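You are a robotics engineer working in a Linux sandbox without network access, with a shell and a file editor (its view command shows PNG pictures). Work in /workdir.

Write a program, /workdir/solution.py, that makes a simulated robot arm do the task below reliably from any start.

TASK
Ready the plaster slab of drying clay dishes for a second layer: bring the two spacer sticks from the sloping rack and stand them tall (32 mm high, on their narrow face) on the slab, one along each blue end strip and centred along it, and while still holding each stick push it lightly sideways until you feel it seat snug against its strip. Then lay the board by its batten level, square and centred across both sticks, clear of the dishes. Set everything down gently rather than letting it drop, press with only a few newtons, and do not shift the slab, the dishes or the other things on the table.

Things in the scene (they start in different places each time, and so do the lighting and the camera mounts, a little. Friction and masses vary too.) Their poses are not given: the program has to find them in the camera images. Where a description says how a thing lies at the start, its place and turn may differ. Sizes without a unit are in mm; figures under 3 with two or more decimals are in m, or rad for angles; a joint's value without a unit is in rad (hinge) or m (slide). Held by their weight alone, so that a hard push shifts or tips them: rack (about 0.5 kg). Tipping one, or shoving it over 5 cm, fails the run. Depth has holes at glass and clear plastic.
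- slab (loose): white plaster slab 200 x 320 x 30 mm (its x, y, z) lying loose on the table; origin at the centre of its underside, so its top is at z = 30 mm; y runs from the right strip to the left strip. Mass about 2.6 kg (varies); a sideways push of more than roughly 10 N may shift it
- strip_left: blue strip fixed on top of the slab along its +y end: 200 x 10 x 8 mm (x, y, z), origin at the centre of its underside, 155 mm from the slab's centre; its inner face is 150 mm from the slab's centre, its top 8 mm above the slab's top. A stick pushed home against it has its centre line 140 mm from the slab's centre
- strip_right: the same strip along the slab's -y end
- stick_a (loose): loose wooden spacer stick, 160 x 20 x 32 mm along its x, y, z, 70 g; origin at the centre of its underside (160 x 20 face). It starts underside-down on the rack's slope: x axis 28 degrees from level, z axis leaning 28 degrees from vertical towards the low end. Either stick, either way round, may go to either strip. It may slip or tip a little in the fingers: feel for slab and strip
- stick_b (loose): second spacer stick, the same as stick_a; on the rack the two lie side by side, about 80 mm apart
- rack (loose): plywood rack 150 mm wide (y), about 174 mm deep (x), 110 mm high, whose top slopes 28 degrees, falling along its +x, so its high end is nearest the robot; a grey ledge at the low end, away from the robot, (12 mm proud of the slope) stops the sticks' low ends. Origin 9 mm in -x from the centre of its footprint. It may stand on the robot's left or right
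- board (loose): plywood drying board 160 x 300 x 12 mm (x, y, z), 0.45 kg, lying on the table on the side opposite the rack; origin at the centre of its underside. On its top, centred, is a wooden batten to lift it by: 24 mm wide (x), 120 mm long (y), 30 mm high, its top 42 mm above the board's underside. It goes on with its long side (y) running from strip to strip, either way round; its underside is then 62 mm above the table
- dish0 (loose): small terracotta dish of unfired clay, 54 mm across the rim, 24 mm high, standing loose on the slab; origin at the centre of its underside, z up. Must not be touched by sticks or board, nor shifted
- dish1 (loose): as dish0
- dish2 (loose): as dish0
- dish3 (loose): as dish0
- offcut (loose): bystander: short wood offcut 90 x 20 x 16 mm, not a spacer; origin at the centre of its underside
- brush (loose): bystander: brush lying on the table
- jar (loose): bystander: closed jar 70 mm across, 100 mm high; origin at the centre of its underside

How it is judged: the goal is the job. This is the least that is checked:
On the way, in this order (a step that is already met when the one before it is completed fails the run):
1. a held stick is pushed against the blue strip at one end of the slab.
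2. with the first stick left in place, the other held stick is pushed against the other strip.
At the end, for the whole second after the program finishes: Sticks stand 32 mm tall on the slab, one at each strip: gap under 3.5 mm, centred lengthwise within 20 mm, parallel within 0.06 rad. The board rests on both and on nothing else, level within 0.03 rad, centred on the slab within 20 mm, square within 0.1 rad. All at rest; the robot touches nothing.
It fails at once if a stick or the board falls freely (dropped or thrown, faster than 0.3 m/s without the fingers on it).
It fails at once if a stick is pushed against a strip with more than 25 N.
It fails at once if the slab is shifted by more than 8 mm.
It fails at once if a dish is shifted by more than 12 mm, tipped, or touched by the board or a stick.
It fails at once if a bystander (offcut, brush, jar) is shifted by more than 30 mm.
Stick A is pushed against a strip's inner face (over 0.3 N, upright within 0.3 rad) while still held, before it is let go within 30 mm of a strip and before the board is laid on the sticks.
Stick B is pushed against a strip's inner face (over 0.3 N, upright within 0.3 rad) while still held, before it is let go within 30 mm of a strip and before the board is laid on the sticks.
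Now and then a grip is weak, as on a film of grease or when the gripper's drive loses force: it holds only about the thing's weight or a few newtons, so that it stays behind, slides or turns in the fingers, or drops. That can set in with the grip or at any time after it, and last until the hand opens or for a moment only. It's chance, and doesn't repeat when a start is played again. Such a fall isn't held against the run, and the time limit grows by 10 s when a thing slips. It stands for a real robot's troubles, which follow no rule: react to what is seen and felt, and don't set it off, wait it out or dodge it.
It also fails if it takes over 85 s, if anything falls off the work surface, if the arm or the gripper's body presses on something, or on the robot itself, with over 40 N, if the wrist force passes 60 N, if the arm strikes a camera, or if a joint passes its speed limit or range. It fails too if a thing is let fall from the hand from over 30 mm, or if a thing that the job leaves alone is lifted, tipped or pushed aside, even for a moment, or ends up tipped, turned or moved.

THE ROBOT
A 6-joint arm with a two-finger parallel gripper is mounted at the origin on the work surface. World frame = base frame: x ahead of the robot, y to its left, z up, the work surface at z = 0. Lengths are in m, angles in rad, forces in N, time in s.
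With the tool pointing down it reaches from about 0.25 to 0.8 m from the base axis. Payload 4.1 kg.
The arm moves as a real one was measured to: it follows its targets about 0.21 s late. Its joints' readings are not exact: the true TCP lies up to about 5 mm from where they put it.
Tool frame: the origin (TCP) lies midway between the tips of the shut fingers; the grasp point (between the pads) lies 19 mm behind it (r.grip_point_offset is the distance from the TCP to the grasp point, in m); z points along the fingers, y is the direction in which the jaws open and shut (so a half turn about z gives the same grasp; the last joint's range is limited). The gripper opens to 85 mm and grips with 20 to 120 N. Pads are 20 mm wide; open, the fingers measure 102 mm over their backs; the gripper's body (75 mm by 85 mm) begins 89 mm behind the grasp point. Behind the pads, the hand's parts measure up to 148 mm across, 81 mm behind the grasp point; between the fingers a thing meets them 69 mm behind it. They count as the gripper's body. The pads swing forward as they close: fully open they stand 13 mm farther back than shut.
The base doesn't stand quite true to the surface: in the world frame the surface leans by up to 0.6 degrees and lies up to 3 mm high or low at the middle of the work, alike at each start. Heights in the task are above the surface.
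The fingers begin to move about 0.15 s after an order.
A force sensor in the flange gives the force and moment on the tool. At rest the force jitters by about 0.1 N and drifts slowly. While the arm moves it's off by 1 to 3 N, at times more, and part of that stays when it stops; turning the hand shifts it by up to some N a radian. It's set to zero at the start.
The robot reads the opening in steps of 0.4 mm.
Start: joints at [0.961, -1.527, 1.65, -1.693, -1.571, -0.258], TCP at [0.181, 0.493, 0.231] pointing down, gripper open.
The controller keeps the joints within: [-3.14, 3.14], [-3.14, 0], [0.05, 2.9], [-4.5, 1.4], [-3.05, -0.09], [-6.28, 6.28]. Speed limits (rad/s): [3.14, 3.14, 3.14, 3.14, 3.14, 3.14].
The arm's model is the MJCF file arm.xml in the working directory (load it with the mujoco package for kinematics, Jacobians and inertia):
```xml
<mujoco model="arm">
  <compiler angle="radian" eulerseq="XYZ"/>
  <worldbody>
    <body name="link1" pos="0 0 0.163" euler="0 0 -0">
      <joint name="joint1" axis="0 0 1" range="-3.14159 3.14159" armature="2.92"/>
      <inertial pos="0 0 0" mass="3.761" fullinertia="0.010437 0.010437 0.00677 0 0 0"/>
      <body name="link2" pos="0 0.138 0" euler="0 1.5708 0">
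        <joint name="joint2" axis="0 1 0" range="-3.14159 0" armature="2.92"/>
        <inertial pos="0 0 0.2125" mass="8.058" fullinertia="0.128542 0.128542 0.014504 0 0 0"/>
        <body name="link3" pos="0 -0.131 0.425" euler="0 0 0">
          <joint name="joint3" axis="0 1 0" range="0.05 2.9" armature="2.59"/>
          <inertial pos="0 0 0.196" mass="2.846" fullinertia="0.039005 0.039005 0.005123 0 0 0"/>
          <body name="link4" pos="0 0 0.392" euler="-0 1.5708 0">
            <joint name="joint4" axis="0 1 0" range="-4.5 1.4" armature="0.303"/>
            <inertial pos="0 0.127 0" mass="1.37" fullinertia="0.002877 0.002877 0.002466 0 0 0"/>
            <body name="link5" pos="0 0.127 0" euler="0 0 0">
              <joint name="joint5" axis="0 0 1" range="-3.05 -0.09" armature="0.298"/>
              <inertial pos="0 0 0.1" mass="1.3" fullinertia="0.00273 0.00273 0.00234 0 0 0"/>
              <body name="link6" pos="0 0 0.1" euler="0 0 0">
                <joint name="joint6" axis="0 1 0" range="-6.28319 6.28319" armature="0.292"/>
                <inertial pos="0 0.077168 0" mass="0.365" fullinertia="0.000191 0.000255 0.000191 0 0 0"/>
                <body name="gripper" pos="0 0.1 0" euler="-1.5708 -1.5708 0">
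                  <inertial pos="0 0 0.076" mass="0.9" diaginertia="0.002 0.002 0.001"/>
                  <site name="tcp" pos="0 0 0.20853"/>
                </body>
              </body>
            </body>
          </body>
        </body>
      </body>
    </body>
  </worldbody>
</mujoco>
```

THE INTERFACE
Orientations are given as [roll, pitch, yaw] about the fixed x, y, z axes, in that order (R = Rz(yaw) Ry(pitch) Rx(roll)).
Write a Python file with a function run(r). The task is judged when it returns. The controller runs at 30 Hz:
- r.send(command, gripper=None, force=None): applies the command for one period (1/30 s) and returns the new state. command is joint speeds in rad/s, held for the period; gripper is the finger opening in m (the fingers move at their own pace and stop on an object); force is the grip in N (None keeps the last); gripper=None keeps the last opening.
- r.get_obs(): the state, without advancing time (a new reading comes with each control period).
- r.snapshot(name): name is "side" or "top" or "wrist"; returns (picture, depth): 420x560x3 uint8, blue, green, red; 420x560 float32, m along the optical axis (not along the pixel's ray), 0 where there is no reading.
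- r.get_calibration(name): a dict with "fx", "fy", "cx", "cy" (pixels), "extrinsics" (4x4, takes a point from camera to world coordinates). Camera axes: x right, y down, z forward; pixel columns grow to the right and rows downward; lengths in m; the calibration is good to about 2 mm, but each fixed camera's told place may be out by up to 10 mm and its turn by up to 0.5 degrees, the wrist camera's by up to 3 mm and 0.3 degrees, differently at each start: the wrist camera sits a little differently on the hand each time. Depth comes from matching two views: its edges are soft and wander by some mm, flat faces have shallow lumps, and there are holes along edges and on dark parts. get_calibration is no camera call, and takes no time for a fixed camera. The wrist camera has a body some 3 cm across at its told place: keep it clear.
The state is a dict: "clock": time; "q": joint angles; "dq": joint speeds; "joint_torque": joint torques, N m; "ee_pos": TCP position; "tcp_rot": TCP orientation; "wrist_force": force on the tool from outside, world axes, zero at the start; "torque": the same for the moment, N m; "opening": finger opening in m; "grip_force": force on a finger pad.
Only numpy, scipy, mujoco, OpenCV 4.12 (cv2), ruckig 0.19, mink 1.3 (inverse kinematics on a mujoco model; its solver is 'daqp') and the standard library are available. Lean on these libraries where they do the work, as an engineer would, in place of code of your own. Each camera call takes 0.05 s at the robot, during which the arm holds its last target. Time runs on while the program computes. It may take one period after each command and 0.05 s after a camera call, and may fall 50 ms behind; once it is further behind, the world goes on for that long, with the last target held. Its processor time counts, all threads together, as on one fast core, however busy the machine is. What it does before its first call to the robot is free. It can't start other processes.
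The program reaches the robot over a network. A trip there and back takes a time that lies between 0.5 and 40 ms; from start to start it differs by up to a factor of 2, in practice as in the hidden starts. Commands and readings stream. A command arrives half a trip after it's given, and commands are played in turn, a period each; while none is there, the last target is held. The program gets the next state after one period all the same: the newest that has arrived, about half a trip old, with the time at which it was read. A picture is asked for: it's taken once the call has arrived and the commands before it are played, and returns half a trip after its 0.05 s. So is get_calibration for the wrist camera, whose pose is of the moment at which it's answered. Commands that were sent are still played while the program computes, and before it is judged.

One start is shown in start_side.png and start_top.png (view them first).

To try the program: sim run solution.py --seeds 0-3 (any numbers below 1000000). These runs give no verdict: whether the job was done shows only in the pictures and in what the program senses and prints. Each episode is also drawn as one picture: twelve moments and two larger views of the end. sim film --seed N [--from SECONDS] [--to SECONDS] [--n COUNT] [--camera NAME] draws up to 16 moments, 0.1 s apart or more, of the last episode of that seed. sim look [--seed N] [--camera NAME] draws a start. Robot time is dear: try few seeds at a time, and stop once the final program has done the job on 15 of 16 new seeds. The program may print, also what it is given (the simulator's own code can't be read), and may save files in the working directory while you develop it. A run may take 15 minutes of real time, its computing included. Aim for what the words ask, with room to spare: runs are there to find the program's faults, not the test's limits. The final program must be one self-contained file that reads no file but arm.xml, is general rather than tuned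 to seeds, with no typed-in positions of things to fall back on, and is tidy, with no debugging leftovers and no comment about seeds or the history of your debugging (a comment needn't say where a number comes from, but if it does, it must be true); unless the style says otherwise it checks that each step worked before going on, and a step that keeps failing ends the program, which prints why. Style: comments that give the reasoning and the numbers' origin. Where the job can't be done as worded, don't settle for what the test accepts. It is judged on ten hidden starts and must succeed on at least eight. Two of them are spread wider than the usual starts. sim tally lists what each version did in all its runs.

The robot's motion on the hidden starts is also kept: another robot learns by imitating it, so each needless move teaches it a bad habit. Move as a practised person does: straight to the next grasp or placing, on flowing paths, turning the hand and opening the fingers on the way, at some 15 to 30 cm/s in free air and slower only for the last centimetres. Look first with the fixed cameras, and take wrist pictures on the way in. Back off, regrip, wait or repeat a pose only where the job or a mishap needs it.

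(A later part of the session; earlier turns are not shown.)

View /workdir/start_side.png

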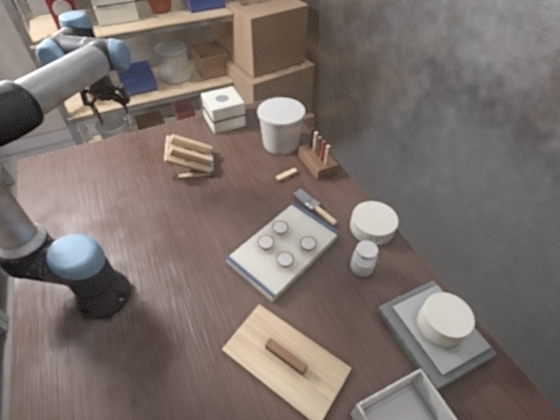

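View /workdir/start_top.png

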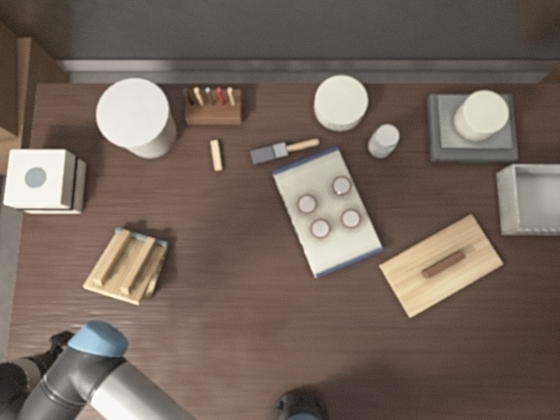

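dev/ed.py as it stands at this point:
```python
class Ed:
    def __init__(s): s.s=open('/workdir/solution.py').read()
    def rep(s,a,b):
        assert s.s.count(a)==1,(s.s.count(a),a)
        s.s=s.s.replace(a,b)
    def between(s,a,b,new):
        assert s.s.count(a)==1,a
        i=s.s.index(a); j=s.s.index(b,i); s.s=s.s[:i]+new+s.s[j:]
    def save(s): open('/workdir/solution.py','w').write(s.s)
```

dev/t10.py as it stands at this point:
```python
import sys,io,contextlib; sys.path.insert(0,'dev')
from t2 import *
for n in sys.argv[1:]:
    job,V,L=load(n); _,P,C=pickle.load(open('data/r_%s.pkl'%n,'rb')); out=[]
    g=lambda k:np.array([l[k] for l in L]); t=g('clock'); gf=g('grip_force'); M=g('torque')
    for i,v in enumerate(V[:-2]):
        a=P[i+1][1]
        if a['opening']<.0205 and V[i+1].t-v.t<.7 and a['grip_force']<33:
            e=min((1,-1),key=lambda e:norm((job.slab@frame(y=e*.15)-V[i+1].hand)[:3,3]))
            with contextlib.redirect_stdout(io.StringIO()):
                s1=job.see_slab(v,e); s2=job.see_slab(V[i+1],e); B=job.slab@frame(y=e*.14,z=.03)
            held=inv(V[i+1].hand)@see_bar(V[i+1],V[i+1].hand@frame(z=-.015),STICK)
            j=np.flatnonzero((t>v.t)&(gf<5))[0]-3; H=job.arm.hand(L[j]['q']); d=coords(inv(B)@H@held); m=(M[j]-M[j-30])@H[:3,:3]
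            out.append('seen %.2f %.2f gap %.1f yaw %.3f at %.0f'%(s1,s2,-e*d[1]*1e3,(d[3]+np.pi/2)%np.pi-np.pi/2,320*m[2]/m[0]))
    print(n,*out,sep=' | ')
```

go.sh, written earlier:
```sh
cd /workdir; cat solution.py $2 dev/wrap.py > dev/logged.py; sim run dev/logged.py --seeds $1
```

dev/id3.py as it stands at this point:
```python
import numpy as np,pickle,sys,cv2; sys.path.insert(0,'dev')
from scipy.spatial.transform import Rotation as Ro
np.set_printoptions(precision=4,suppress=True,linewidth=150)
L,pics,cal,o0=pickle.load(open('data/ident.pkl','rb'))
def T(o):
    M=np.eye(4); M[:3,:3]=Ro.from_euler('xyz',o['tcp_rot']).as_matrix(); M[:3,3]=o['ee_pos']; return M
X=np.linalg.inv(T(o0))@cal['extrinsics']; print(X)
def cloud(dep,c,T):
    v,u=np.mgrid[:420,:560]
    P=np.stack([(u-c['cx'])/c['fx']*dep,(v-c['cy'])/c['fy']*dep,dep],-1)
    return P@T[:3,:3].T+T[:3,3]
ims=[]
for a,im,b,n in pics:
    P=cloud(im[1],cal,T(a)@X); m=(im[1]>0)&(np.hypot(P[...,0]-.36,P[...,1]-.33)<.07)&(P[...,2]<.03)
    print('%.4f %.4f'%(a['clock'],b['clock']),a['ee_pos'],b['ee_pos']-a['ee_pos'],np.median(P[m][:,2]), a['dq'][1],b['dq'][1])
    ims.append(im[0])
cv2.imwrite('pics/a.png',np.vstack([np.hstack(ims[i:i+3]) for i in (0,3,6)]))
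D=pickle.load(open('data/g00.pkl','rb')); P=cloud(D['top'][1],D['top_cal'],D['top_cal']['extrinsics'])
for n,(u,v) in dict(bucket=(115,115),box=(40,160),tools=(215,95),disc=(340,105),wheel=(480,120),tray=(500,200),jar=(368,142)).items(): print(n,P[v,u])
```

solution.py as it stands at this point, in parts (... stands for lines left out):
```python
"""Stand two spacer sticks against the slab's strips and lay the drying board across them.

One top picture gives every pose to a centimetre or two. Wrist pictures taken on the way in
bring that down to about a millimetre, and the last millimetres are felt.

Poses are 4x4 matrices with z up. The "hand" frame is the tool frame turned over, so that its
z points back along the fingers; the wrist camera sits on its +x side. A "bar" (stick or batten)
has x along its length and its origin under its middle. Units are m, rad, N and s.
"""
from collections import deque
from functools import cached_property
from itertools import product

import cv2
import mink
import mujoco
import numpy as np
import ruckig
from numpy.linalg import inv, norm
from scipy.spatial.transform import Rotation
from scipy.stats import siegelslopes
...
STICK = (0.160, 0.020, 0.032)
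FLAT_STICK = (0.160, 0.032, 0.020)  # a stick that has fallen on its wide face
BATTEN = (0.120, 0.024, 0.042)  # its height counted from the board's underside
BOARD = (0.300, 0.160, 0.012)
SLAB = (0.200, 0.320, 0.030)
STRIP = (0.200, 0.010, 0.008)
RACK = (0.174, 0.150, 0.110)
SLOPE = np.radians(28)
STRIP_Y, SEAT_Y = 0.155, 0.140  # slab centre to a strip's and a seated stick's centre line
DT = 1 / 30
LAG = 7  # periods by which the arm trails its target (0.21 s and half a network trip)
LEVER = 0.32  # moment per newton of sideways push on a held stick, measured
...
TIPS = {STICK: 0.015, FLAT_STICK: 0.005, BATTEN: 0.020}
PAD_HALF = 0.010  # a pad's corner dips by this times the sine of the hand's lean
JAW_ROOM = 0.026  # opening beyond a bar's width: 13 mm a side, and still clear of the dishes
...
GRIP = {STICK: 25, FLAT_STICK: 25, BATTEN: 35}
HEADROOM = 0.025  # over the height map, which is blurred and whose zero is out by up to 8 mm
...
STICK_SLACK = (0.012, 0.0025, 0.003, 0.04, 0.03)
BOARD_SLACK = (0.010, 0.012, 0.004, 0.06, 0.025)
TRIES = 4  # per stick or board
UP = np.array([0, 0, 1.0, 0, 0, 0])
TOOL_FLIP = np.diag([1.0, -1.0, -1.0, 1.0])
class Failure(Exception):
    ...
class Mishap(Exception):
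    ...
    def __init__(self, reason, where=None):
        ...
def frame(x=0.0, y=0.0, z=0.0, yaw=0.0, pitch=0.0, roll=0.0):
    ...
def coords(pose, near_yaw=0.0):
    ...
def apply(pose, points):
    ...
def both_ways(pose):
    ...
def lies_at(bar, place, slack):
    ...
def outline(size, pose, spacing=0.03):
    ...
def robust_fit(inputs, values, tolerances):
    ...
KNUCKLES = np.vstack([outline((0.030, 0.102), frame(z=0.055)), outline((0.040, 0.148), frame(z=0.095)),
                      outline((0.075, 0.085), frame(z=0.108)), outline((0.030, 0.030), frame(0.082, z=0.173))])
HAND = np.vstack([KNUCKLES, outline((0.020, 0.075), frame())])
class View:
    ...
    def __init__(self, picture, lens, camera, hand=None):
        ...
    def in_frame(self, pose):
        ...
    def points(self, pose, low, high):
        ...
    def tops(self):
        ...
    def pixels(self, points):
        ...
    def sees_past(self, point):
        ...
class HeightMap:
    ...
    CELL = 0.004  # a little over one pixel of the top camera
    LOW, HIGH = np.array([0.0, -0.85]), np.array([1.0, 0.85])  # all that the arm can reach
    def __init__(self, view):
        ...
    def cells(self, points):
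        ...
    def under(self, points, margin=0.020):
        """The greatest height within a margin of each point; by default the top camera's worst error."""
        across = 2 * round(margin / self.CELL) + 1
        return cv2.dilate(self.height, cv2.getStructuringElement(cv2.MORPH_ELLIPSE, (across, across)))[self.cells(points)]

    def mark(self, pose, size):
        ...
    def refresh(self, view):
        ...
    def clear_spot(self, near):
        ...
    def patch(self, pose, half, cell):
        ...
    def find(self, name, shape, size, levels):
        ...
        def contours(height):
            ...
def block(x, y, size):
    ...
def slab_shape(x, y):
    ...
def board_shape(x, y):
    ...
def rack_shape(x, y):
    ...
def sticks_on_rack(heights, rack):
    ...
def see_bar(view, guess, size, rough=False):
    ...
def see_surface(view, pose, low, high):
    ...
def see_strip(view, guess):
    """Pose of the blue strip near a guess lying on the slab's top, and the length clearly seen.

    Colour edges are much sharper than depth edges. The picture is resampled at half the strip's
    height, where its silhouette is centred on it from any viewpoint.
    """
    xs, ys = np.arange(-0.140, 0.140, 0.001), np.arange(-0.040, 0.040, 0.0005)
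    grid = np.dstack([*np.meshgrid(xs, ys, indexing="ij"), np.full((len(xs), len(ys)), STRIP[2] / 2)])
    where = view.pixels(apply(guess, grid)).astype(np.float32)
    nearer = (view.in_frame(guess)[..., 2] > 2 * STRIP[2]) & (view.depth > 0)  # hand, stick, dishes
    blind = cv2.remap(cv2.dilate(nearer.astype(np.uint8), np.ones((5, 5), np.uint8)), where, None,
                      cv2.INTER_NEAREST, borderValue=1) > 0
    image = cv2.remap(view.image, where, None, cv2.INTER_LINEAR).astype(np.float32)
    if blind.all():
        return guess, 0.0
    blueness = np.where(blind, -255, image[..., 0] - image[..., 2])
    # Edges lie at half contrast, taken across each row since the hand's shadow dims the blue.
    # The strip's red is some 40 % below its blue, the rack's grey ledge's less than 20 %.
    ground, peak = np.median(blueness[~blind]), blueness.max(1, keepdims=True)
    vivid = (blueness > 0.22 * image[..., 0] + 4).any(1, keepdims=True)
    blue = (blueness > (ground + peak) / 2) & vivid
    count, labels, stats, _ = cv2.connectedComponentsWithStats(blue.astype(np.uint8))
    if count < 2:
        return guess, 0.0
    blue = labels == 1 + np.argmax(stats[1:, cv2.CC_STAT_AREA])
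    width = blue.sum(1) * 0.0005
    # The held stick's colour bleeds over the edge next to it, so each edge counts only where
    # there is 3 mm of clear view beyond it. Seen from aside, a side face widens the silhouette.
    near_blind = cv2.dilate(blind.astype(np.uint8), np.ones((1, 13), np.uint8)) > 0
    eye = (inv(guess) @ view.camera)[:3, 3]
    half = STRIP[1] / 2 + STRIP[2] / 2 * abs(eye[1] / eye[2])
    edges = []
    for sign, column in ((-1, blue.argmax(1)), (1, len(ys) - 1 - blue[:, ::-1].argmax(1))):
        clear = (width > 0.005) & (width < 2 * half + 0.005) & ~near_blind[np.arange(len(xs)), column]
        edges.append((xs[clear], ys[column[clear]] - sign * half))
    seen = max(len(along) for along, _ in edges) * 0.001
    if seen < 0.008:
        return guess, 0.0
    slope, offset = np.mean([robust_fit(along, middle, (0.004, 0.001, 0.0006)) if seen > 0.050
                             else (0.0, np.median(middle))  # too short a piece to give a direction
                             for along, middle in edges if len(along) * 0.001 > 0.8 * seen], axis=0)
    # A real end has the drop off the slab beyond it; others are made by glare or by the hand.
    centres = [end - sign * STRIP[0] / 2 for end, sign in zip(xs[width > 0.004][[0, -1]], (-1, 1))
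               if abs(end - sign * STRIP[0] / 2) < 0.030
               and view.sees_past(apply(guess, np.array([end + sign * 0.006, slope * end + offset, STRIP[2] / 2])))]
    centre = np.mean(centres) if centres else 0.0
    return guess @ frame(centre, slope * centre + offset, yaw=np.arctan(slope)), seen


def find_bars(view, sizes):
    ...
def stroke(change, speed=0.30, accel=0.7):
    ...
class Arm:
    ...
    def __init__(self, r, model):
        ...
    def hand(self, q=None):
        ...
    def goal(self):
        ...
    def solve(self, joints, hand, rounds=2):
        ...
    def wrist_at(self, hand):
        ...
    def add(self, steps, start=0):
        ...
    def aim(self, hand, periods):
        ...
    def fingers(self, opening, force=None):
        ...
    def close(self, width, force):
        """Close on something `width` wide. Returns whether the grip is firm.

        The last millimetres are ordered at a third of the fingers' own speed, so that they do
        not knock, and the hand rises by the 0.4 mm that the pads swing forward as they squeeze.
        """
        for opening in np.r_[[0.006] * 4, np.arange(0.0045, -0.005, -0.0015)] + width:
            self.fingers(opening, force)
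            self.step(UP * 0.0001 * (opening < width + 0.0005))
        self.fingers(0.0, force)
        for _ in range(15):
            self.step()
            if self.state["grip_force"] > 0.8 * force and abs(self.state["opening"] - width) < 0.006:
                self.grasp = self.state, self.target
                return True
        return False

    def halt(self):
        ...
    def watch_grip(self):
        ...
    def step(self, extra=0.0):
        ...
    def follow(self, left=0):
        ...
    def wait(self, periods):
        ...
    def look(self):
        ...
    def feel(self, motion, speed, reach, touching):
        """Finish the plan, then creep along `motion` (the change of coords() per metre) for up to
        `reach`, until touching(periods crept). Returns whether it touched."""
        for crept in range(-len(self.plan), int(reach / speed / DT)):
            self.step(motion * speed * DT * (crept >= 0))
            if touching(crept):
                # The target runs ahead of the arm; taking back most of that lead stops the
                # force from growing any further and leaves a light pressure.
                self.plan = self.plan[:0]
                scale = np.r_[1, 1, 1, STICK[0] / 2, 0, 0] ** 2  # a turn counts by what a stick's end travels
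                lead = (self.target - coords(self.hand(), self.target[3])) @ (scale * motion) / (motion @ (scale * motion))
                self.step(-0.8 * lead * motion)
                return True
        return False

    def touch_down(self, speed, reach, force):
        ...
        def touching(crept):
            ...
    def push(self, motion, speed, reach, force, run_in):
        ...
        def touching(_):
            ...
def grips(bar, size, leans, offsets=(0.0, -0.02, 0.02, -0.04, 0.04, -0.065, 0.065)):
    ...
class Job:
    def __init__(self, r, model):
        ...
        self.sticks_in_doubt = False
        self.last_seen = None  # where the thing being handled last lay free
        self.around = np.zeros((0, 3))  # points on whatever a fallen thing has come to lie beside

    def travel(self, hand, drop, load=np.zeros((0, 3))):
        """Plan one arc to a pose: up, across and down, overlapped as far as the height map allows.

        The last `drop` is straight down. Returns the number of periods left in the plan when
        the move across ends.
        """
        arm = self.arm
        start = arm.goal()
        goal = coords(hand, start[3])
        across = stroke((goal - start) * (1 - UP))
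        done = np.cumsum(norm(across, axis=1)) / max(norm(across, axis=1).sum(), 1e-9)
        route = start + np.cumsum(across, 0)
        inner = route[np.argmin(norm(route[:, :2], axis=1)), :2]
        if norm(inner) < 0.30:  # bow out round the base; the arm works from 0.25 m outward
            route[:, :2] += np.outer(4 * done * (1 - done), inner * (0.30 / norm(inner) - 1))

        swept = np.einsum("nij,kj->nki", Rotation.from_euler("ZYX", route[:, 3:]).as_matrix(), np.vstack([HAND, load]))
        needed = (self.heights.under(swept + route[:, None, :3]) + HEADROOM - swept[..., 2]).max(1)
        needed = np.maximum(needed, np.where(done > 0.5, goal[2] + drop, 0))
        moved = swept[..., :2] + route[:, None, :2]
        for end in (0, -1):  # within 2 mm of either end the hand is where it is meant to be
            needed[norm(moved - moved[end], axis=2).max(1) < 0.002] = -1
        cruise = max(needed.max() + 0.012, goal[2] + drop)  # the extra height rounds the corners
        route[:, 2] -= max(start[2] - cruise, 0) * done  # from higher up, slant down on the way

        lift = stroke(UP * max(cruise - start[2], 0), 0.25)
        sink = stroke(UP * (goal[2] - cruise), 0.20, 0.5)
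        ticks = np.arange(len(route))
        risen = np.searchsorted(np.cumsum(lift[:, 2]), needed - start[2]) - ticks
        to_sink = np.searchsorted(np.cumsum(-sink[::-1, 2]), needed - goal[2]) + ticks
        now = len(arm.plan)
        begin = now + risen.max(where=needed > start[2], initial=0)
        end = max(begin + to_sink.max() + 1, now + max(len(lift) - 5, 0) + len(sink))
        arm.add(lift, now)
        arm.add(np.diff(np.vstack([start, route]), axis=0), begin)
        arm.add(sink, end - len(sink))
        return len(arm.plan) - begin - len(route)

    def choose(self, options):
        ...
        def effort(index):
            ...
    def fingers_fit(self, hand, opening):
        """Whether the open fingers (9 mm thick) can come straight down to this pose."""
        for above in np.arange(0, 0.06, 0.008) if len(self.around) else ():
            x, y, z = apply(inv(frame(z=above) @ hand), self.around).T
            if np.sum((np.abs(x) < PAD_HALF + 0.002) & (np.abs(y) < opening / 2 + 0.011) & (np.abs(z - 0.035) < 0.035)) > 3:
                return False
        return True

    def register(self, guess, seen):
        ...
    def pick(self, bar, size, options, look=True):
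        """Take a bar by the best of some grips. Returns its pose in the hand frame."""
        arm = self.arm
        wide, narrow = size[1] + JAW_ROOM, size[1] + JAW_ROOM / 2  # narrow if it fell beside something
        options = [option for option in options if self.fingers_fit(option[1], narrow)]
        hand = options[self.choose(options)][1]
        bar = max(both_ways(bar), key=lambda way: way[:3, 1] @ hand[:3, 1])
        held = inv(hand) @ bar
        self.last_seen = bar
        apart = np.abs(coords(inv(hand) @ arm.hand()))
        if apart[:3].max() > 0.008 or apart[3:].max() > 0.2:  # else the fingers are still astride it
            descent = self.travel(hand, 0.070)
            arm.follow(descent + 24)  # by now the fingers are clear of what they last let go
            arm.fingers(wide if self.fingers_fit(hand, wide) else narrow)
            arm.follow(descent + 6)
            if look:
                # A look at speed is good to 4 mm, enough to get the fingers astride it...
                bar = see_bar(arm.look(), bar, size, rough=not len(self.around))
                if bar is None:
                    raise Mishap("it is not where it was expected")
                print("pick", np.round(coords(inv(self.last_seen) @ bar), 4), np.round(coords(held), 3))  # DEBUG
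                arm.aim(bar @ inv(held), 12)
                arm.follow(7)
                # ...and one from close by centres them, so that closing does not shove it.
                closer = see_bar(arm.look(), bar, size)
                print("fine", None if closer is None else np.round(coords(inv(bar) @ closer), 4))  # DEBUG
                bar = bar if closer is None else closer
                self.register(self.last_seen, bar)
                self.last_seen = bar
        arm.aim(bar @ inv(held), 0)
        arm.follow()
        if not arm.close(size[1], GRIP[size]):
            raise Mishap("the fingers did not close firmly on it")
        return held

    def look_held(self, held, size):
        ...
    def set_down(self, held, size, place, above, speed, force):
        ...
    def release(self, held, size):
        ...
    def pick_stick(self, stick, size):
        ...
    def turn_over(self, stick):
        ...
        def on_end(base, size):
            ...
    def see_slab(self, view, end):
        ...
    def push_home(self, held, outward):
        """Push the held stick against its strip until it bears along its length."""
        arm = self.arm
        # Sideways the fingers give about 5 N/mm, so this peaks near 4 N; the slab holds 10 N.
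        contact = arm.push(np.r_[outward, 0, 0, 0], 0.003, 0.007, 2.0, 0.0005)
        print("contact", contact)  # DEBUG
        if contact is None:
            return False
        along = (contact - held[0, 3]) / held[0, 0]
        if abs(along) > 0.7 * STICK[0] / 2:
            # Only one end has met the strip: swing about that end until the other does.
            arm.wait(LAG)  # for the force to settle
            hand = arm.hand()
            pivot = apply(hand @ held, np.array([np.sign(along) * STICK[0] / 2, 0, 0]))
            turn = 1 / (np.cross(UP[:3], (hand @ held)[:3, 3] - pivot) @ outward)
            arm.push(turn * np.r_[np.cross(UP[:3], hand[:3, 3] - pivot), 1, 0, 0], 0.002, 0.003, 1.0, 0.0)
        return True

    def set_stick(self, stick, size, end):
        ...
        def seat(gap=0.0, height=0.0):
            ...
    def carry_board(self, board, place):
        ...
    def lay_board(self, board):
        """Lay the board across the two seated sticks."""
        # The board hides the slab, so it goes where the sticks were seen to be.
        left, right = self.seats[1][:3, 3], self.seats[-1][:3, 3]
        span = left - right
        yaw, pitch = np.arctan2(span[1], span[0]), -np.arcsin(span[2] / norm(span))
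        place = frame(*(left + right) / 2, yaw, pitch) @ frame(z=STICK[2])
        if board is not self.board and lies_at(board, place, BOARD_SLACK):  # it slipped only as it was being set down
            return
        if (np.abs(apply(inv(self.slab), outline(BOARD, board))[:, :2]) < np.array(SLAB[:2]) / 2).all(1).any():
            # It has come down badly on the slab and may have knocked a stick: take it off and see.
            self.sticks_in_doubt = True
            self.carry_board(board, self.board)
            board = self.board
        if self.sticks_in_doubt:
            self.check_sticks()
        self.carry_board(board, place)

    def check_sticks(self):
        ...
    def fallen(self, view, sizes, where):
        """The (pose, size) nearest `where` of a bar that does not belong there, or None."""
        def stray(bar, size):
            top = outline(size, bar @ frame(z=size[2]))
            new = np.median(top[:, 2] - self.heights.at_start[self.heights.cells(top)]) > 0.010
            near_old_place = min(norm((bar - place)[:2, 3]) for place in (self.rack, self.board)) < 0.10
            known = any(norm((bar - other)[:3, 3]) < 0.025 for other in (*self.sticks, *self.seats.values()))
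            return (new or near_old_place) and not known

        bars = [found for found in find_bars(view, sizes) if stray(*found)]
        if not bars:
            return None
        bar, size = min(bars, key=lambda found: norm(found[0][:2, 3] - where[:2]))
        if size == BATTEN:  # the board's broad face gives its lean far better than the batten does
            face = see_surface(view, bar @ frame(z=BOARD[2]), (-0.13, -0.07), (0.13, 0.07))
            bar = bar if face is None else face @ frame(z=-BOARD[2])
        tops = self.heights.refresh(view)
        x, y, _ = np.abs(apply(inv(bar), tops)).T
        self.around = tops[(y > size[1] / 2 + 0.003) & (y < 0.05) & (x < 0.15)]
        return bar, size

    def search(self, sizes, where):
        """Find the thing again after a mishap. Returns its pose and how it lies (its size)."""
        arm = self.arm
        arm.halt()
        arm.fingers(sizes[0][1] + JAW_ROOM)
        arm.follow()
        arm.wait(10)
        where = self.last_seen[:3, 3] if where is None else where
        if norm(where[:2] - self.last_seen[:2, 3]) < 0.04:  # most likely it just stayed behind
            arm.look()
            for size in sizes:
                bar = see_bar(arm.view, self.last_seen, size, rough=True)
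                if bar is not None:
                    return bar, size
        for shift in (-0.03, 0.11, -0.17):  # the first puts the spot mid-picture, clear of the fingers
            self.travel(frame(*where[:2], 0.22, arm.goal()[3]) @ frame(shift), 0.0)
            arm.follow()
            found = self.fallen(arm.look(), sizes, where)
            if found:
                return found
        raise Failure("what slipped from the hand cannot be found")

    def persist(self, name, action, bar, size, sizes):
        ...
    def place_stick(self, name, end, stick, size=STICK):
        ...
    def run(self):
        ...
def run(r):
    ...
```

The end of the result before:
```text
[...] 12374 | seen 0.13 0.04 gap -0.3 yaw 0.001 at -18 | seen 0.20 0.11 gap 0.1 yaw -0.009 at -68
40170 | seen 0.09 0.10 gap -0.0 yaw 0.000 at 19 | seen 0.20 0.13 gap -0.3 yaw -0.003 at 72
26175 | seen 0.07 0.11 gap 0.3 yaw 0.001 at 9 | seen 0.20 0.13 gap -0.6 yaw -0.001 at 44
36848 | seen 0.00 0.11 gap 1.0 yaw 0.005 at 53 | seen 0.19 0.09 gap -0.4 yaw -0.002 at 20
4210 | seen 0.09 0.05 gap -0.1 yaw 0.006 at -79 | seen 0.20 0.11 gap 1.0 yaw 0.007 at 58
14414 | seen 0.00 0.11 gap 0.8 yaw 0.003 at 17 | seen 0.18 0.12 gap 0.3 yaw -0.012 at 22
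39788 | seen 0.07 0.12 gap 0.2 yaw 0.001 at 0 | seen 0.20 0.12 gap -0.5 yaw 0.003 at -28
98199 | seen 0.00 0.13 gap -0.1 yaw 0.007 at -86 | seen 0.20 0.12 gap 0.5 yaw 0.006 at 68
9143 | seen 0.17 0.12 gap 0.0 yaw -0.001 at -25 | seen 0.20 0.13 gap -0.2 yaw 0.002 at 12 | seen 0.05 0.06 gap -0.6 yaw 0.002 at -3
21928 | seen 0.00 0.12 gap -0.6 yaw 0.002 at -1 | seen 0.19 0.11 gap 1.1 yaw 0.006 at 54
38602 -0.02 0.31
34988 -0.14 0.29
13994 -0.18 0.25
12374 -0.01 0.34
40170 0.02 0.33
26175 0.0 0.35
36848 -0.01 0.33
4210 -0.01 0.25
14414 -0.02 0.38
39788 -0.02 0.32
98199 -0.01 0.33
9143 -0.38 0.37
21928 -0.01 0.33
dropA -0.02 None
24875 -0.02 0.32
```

```bash
cd /workdir; python - <<'E'
import sys; sys.path.insert(0,'dev')
from ed import Ed
e=Ed()
e.rep("    # The strip's red is some 40 % below its blue, the rack's grey ledge's less than 20 %.\n","    # The strip's red measures 25 to 40 % below its blue, that of the rack's grey ledge about 5 %.\n")
e.rep("0.22 * image[..., 0] + 4","0.10 * image[..., 0] + 4")
e.save()
E
python dev/t10.py 38602 34988 13994 12374 40170 26175 36848 4210 14414 39788 98199 | grep -o 'seen [0-9.]* [0-9.]*' | awk '{printf "%s ",$3}'; echo
cat > dev/wide.py <<'E'
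"""Kinematic stress test: synthetic top view of wide layouts, ideal wrist vision and contacts."""
import sys,io,contextlib,pickle; sys.path.insert(0,'.')
import solution as S
from solution import *
model=mujoco.MjModel.from_xml_path('arm.xml'); G=pickle.load(open('data/g00.pkl','rb'))
H0=HeightMap(View(G['top'],G['top_cal'],G['top_cal']['extrinsics']))
X,Y=np.meshgrid(np.arange(H0.shape[0])*.004,np.arange(H0.shape[1])*.004-.85,indexing='ij')
clutter=np.where((X>.70)|(np.abs(Y)>.56)|(np.hypot(X,Y)<.12),H0.at_start,0).clip(0); clutter[clutter<.008]=0
def draw(T,shape):
    p=apply(inv(T),np.dstack([X,Y,0*X])); return shape(p[...,0],p[...,1])
def rackfull(x,y):
    b=rack_shape(x,y); return b+.036*((np.abs(np.abs(y)-.04)<.01)&(np.abs(x-.008)<.07))*(b>0)
class R:
    def __init__(s): s.q=G['obs']['q'].copy(); s.t=0; s.vmax=0; s.qs=[]
    def get_obs(s): return dict(G['obs'],q=s.q.copy(),clock=s.t)
    def get_calibration(s,n): return G[n+'_cal']
    def snapshot(s,n): return G['top']
    def send(s,c,**k):
        s.q=s.q+c/30; s.t+=1/30; s.vmax=max(s.vmax,np.abs(c).max()); s.qs.append(s.q); return s.get_obs()
rng=np.random.default_rng(int(sys.argv[1])); n=0
init=HeightMap.__init__
while n<int(sys.argv[2]):
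    sd=rng.choice([-1,1]); U=rng.uniform
    slab=frame(U(.38,.66),U(-.16,.16),yaw=U(-1.57,1.57)); rack=frame(U(.28,.66),sd*U(.2,.56),yaw=U(-1,1)); board=frame(U(.3,.66),-sd*U(.22,.55),yaw=U(-1.57,1.57))
    maps=[clutter,draw(slab,slab_shape),draw(rack,rackfull),draw(board,board_shape)]
    if sum(cv2.dilate((m>0).astype(np.uint8),np.ones((5,5))) for m in maps).max()>1: continue
    n+=1; h=cv2.GaussianBlur(sum(maps).astype(np.float32),(0,0),1.3)+cv2.GaussianBlur(rng.normal(0,.012,X.shape).astype(np.float32),(0,0),2)
    def fake(s,v): s.shape=H0.shape; s.at_start=h; s.height=h.copy()
    HeightMap.__init__=fake
    S.see_bar=lambda v,g,size,rough=False:g
    Job.see_slab=lambda s,v,e:.1; Job.push_home=lambda s,h,o:True; Arm.close=lambda s,w,f:True; S.lies_at=lambda *a:True
    Arm.look=lambda s:setattr(s,'view',type('V',(),dict(hand=s.hand()))()) or s.view
    Job.set_down=lambda s,held,size,place,*a:(s.arm.aim(place@inv(held),15),s.arm.follow(),held)[2]
    r=R(); err=[0]; st=Arm.step
    def step(s,extra=0.): st(s,extra); err[0]=max(err[0],norm(s.hand()[:3,3]-s.target[:3]))
    Arm.step=step; msg=''
    try:
        with contextlib.redirect_stdout(io.StringIO()):
            job=Job(r,model); e=[norm((a-b)[:2,3]) for a,b in((job.slab,slab),(job.rack,rack),(job.board,board))]; e.append(abs(coords(inv(rack)@job.rack)[3])/10); job.run()
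    except Failure as f: msg=str(f)
    Arm.step=st; q=np.array(r.qs) if r.qs else np.zeros((1,6))
    if msg or max(e)>.012 or r.vmax>2.3 or err[0]>.002 or q[:,2].min()<.4 or q[:,2].max()>2.65:
        print(n,msg,'perc %.3f vmax %.2f err %.4f q3 %.2f %.2f t %.0f'%(max(e),r.vmax,err[0],q[:,2].min(),q[:,2].max(),r.t),*[coords(a)[[0,1,3]].round(2) for a in(slab,rack,board)])
print('done')
E
for i in 1 2 3 4; do OMP_NUM_THREADS=1 OPENBLAS_NUM_THREADS=1 python dev/wide.py $i 40 > dev/w$i.txt 2>&1 & done; wait; cat dev/w?.txt
```

```text
0.11 0.12 0.11 0.12 0.10 0.12 0.11 0.11 0.11 0.13 0.11 0.13 0.11 0.13 0.13 0.12 0.11 0.12 0.12 0.13 0.13 0.12 
done
2  perc 0.001 vmax 2.34 err 0.0000 q3 1.64 2.18 t 20 [0.52 0.11 0.78] [ 0.29  0.37 -0.59] [ 0.36 -0.29  0.94]
24  perc 0.002 vmax 2.60 err 0.0011 q3 1.51 2.27 t 18 [ 0.53 -0.01 -1.19] [ 0.29  0.25 -0.76] [ 0.52 -0.29  0.32]
40  perc 0.001 vmax 2.41 err 0.0000 q3 1.65 2.19 t 19 [ 0.48 -0.02  0.38] [ 0.37  0.3  -0.92] [ 0.31 -0.52  1.09]
done
done
10  perc 0.001 vmax 2.31 err 0.0000 q3 1.62 2.25 t 19 [ 0.46  0.   -0.39] [ 0.36  0.42 -0.79] [ 0.52 -0.34  0.61]
done
```

```bash
cd /workdir; python - <<'E'
import sys; sys.path.insert(0,'dev')
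from ed import Ed
e=Ed()
e.rep('''has x along its length and its origin under its middle. Units are m, rad, N and s.
''','''has x along its length and its origin under its middle; "held" is its pose in the hand frame.
Units are m, rad, N and s.

Each step is checked. After a mishap, such as a slip, the thing is found again with the wrist
camera and the step starts over; one that keeps failing ends the program with the reason.
''')
e.rep('''        not knock, and the hand rises by the 0.4 mm that the pads swing forward as they squeeze.
''','''        not knock. The pads swing forward as they squeeze, which was measured to press the thing
        down with 12 N; rising 0.4 mm meanwhile (the arm gives 36 N/mm) takes most of that off.
''')
e.between("        for shift in (-0.03, 0.11","            arm.follow()\n            found",'''        # From 0.22 m up the camera covers some 0.6 by 0.3 m clear of the fingers: first around the
        # spot, then to either side of that.
        for shift in (-0.03, 0.11, -0.17):
            lookout = frame(*where[:2], 0.22, arm.goal()[3]) @ frame(shift)
            if arm.wrist_at(lookout) is None:
                continue
            self.travel(lookout, 0.0)
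''')
e.rep('''            if np.sum((np.abs(x) < PAD_HALF + 0.002) & (np.abs(y) < opening / 2 + 0.011) & (np.abs(z - 0.035) < 0.035)) > 3:
''','''            inside = (np.abs(x) < PAD_HALF + 0.002) & (np.abs(y) < opening / 2 + 0.011) & (0 < z) & (z < 0.07)
            if inside.sum() > 3:  # fewer are stray depth points
''')
e.rep('''                scale = np.r_[1, 1, 1, STICK[0] / 2, 0, 0] ** 2  # a turn counts by what a stick's end travels
                lead = (self.target - coords(self.hand(), self.target[3])) @ (scale * motion) / (motion @ (scale * motion))
''','''                gauge = motion * np.r_[1, 1, 1, STICK[0] / 2, 0, 0] ** 2  # a turn counts as a stick end's travel
                lead = (self.target - coords(self.hand(), self.target[3])) @ gauge / (motion @ gauge)
''')
e.rep('''        return cv2.dilate(self.height, cv2.getStructuringElement(cv2.MORPH_ELLIPSE, (across, across)))[self.cells(points)]
''','''        disc = cv2.getStructuringElement(cv2.MORPH_ELLIPSE, (across, across))
        return cv2.dilate(self.height, disc)[self.cells(points)]
''')
e.rep('''        if board is not self.board and lies_at(board, place, BOARD_SLACK):  # it slipped only as it was being set down
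            return
''','''        if board is not self.board and lies_at(board, place, BOARD_SLACK):
            return  # it slipped only as it was being set down
''')
e.rep('''        swept = np.einsum("nij,kj->nki", Rotation.from_euler("ZYX", route[:, 3:]).as_matrix(), np.vstack([HAND, load]))
''','''        # The height that the hand needs at each period of the way across.
        turns = Rotation.from_euler("ZYX", route[:, 3:]).as_matrix()
        swept = np.einsum("nij,kj->nki", turns, np.vstack([HAND, load]))
''')
e.rep('''        lift = stroke(UP * max(cruise - start[2], 0), 0.25)
''','''        # Start across, and start down, as early as those heights permit.
        lift = stroke(UP * max(cruise - start[2], 0), 0.25)
''')
e.rep('''        The last `drop` is straight down. Returns the number of periods left in the plan when
        the move across ends.
''','''        The last `drop` is straight down; `load` outlines what is carried, in the hand frame.
        Returns the number of periods left in the plan when the move across ends.
''')
e.rep('''            descent = self.travel(hand, 0.070)
''','''            descent = self.travel(hand, 0.070)  # time for a 20 mm correction before the tips get there
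''')
e.rep('''        """Take a bar by the best of some grips. Returns its pose in the hand frame."""
''','''        """Take a bar by the best of some grips(). Returns its pose in the hand frame."""
''')
e.rep('''        if abs(along) > 0.7 * STICK[0] / 2:
''','''        if abs(along) > 0.7 * STICK[0] / 2:  # the contact's place is felt to about 15 mm
''')
e.rep('''        # Sideways the fingers give about 5 N/mm, so this peaks near 4 N; the slab holds 10 N.
''','''        # Sideways the fingers give about 5 N/mm, so 2 N felt at 3 mm/s peaks near 4 N; the slab
        # holds 10 N.
''')
e.rep('''        def stray(bar, size):
''','''        def stray(bar, size):
            # A brush handle looks much like a stick, but it was there at the start. The start's
            # heights say nothing where the sticks and the board themselves lay.
''')
e.save()
E
awk 'length>120{print FILENAME": "FNR}' solution.py; cp solution.py dev/src.py
cat > dev/late.py <<'E'

# ---- development only: after grip K, on the way down below height Z, open the fingers to W for N periods ----
_run0=run
class _Inj:
    def __init__(s,r): s.r=r; s.n=0; s.was=False; s.left={}; s.top=0
    def __getattr__(s,a): return getattr(s.r,a)
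    def send(s,c,**k):
        z=s.r.get_obs()['ee_pos'][2]; shut=k.get('gripper')==0.0
        if shut and not s.was: s.n+=1; s.top=z
        s.was=shut; s.top=max(s.top,z)
        if shut and s.n in _PLAN:
            Z,W,N=_PLAN[s.n]
            if z<Z<s.top-.005 and s.left.setdefault(s.n,N)>0:
                s.left[s.n]-=1; k=dict(k,gripper=W); print('inject',s.n,round(s.r.get_obs()['clock'],2))
        return s.r.send(c,**k)
def run(r): _run0(_Inj(r))
_grips=grips
def grips(bar,size,*a):
    G=_grips(bar,size,*a)
    return [(p+(4 if _UPSLOPE and coords(h)[4]>.2 else 0),h) for p,h in G]
E
(echo "_UPSLOPE=True; _PLAN={1:(.072,.0215,2),2:(.066,.03,5),4:(.105,.0255,2)}"; cat dev/late.py) > dev/inj.py; sh dev/go.sh 21-22 dev/inj.py | grep -v '^    strip'
```

```text
seed 21: ran (28.56 s, 0.18 s of it while the program computed)
  peaks (forces smoothed over 0.04 s; joint_speed as a share of its limit): {'wrist_N': 41.32, 'joint_speed': 0.34}
  printed:
    pick [ 0.0021 -0.0126 -0.0006 -0.002  -0.0065 -0.    ] [-0.007 -0.    -0.017  0.     0.367 -0.   ]
    fine [-0.0014 -0.0008  0.      0.0062 -0.0019  0.    ]
    held [-0.0068 -0.0017 -0.0178  0.0036  0.3667  0.0013]
    held [-6.80e-03  1.00e-04 -1.78e-02  2.90e-03  3.67e-01 -3.00e-04]
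    inject 1 5.47
    inject 1 5.51
    down True [ 0.0019 -0.0058  0.0109 -0.0015 -0.0052 -0.    ] 5.8083
    held [-0.0106  0.     -0.0279  0.0065  0.377   0.0013]
    down True [ 0.0032 -0.0034  0.0001  0.0016  0.0004 -0.002 ] 5.95
    held [-1.090e-02 -1.000e-04 -2.790e-02  7.600e-03  3.788e-01  4.000e-04]
    down True [ 0.0019 -0.0016  0.0003  0.0035  0.0058 -0.0013] 6.1
    contact -0.006601135557204692
    side True [ 0.0005 -0.0002  0.0007  0.0038  0.0099 -0.0019] 7.7667
    error [ 0.0011 -0.0006  0.0004 -0.002   0.001  -0.002 ]
    pick [-0.0003  0.0013 -0.0007  0.018  -0.0087 -0.    ] [-0.007  0.    -0.017  0.     0.367 -0.   ]
    fine [ 0.0004  0.0016 -0.0009 -0.0106  0.0001 -0.    ]
    held [-6.700e-03 -1.000e-04 -1.690e-02 -1.200e-03  3.669e-01 -4.000e-04]
    held [-0.0068 -0.     -0.0168 -0.0033  0.367  -0.0008]
    inject 2 14.73
    inject 2 14.77
    inject 2 14.8
    inject 2 14.83
    inject 2 14.87
    down True [ 0.0006  0.0003  0.0029 -0.0006 -0.0017 -0.0004] 15.2
    held [-7.300e-03  3.000e-04 -2.040e-02 -6.600e-03  3.707e-01 -1.200e-03]
    down True [ 0.0017  0.     -0.0005 -0.0029  0.001   0.0006] 15.35
    contact -0.07895340053657944
    side True [ 0.0011 -0.0001 -0.0004 -0.0102  0.0029  0.0019] 17.4833
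    error [ 0.0009 -0.0001 -0.0004 -0.0094  0.001   0.0019]
    pick [-0.0036  0.0039  0.0015  0.0017 -0.0043  0.    ] [-0.    0.   -0.02  0.    0.    0.  ]
    fine [ 0.      0.0003 -0.0009  0.0126 -0.0036 -0.    ]
    held [ 0.0001 -0.0002 -0.0195 -0.002  -0.0001 -0.    ]
    held [ 0.0004 -0.0003 -0.0195  0.0013 -0.0005 -0.    ]
    down True [ 0.      0.     -0.0006  0.     -0.      0.0001] 25.8167
    error [ 0.0002  0.0005 -0.0011  0.0034 -0.0021  0.0001]
    Both sticks are seated and the board lies on them.
    log /workdir/data/r_36160.pkl
seed 22: ran (28.73 s, 0.2 s of it while the program computed)
  peaks (forces smoothed over 0.04 s; joint_speed as a share of its limit): {'wrist_N': 32.83, 'joint_speed': 0.35}
  printed:
    pick [ 0.0011 -0.0002 -0.0019  0.0126 -0.0117  0.    ] [-0.007  0.    -0.017  0.     0.367  0.   ]
    fine [ 0.0006 -0.0009 -0.0009  0.0055  0.0003 -0.    ]
    held [-0.0073 -0.002  -0.0167  0.0035  0.367   0.0012]
    held [-7.900e-03  1.000e-04 -1.640e-02  5.600e-03  3.665e-01  8.000e-04]
    inject 1 5.91
    inject 1 5.94
    down True [ 0.0001 -0.0056  0.0135  0.0052 -0.0013 -0.0008] 6.2083
    held [-1.190e-02 -1.000e-04 -2.900e-02  4.300e-03  3.713e-01 -4.000e-04]
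    down True [ 0.0026 -0.0045  0.0002  0.0014 -0.0017 -0.0026] 6.35
    held [-0.0118  0.     -0.0291  0.0079  0.375   0.0013]
    down True [ 0.0023 -0.0033  0.0005  0.004   0.004  -0.0027] 6.4917
    contact -0.020442491683164907
    side True [ 0.0012  0.0001  0.0008  0.0037  0.0077 -0.0019] 8.6917
    error [ 0.0007 -0.0005  0.0006  0.0028  0.0006 -0.0019]
    pick [ 0.     -0.0017 -0.0024  0.0247 -0.0104  0.    ] [-0.007 -0.    -0.017  0.     0.367  0.   ]
    fine [-0.0005  0.0013  0.0001 -0.0089 -0.001   0.    ]
    held [-0.0064 -0.     -0.0179 -0.      0.3668 -0.    ]
    held [-6.600e-03 -2.000e-04 -1.790e-02  2.400e-03  3.664e-01  9.000e-04]
    inject 2 16.22
    inject 2 16.25
    inject 2 16.28
    inject 2 16.32
    inject 2 16.35
    down True [ 0.0006  0.0005  0.0038  0.0001 -0.0019 -0.0005] 16.6833
    held [-0.0075  0.     -0.0222  0.0055  0.3696  0.0011]
    down True [ 0.0015  0.     -0.0005  0.0033  0.0002 -0.0022] 16.825
    contact -0.05566881598168888
    side True [ 0.0009 -0.0002 -0.0003  0.0032  0.0024 -0.0008] 18.2917
    error [ 0.0004  0.     -0.0003 -0.0001  0.0007 -0.0008]
    pick [-0.0017  0.005  -0.0008  0.001  -0.0054 -0.    ] [ 0.    0.   -0.02  0.    0.    0.  ]
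    fine [ 0.0002 -0.0013 -0.0009 -0.0003  0.001   0.    ]
    held [ 0.0002 -0.0001 -0.0196  0.0015 -0.0001 -0.    ]
    held [-0.0002 -0.     -0.0195  0.0014 -0.0001  0.    ]
    down True [-0.0001 -0.0002 -0.      0.      0.0002 -0.0005] 25.95
    error [ 0.0002 -0.0003 -0.0003 -0.0022  0.0004 -0.0005]
    Both sticks are seated and the board lies on them.
    log /workdir/data/r_6333.pkl
seed 21 drawn, picture: /workdir/pics/film_39_21.png
seed 22 drawn, picture: /workdir/pics/film_39_22.png
2 run
```

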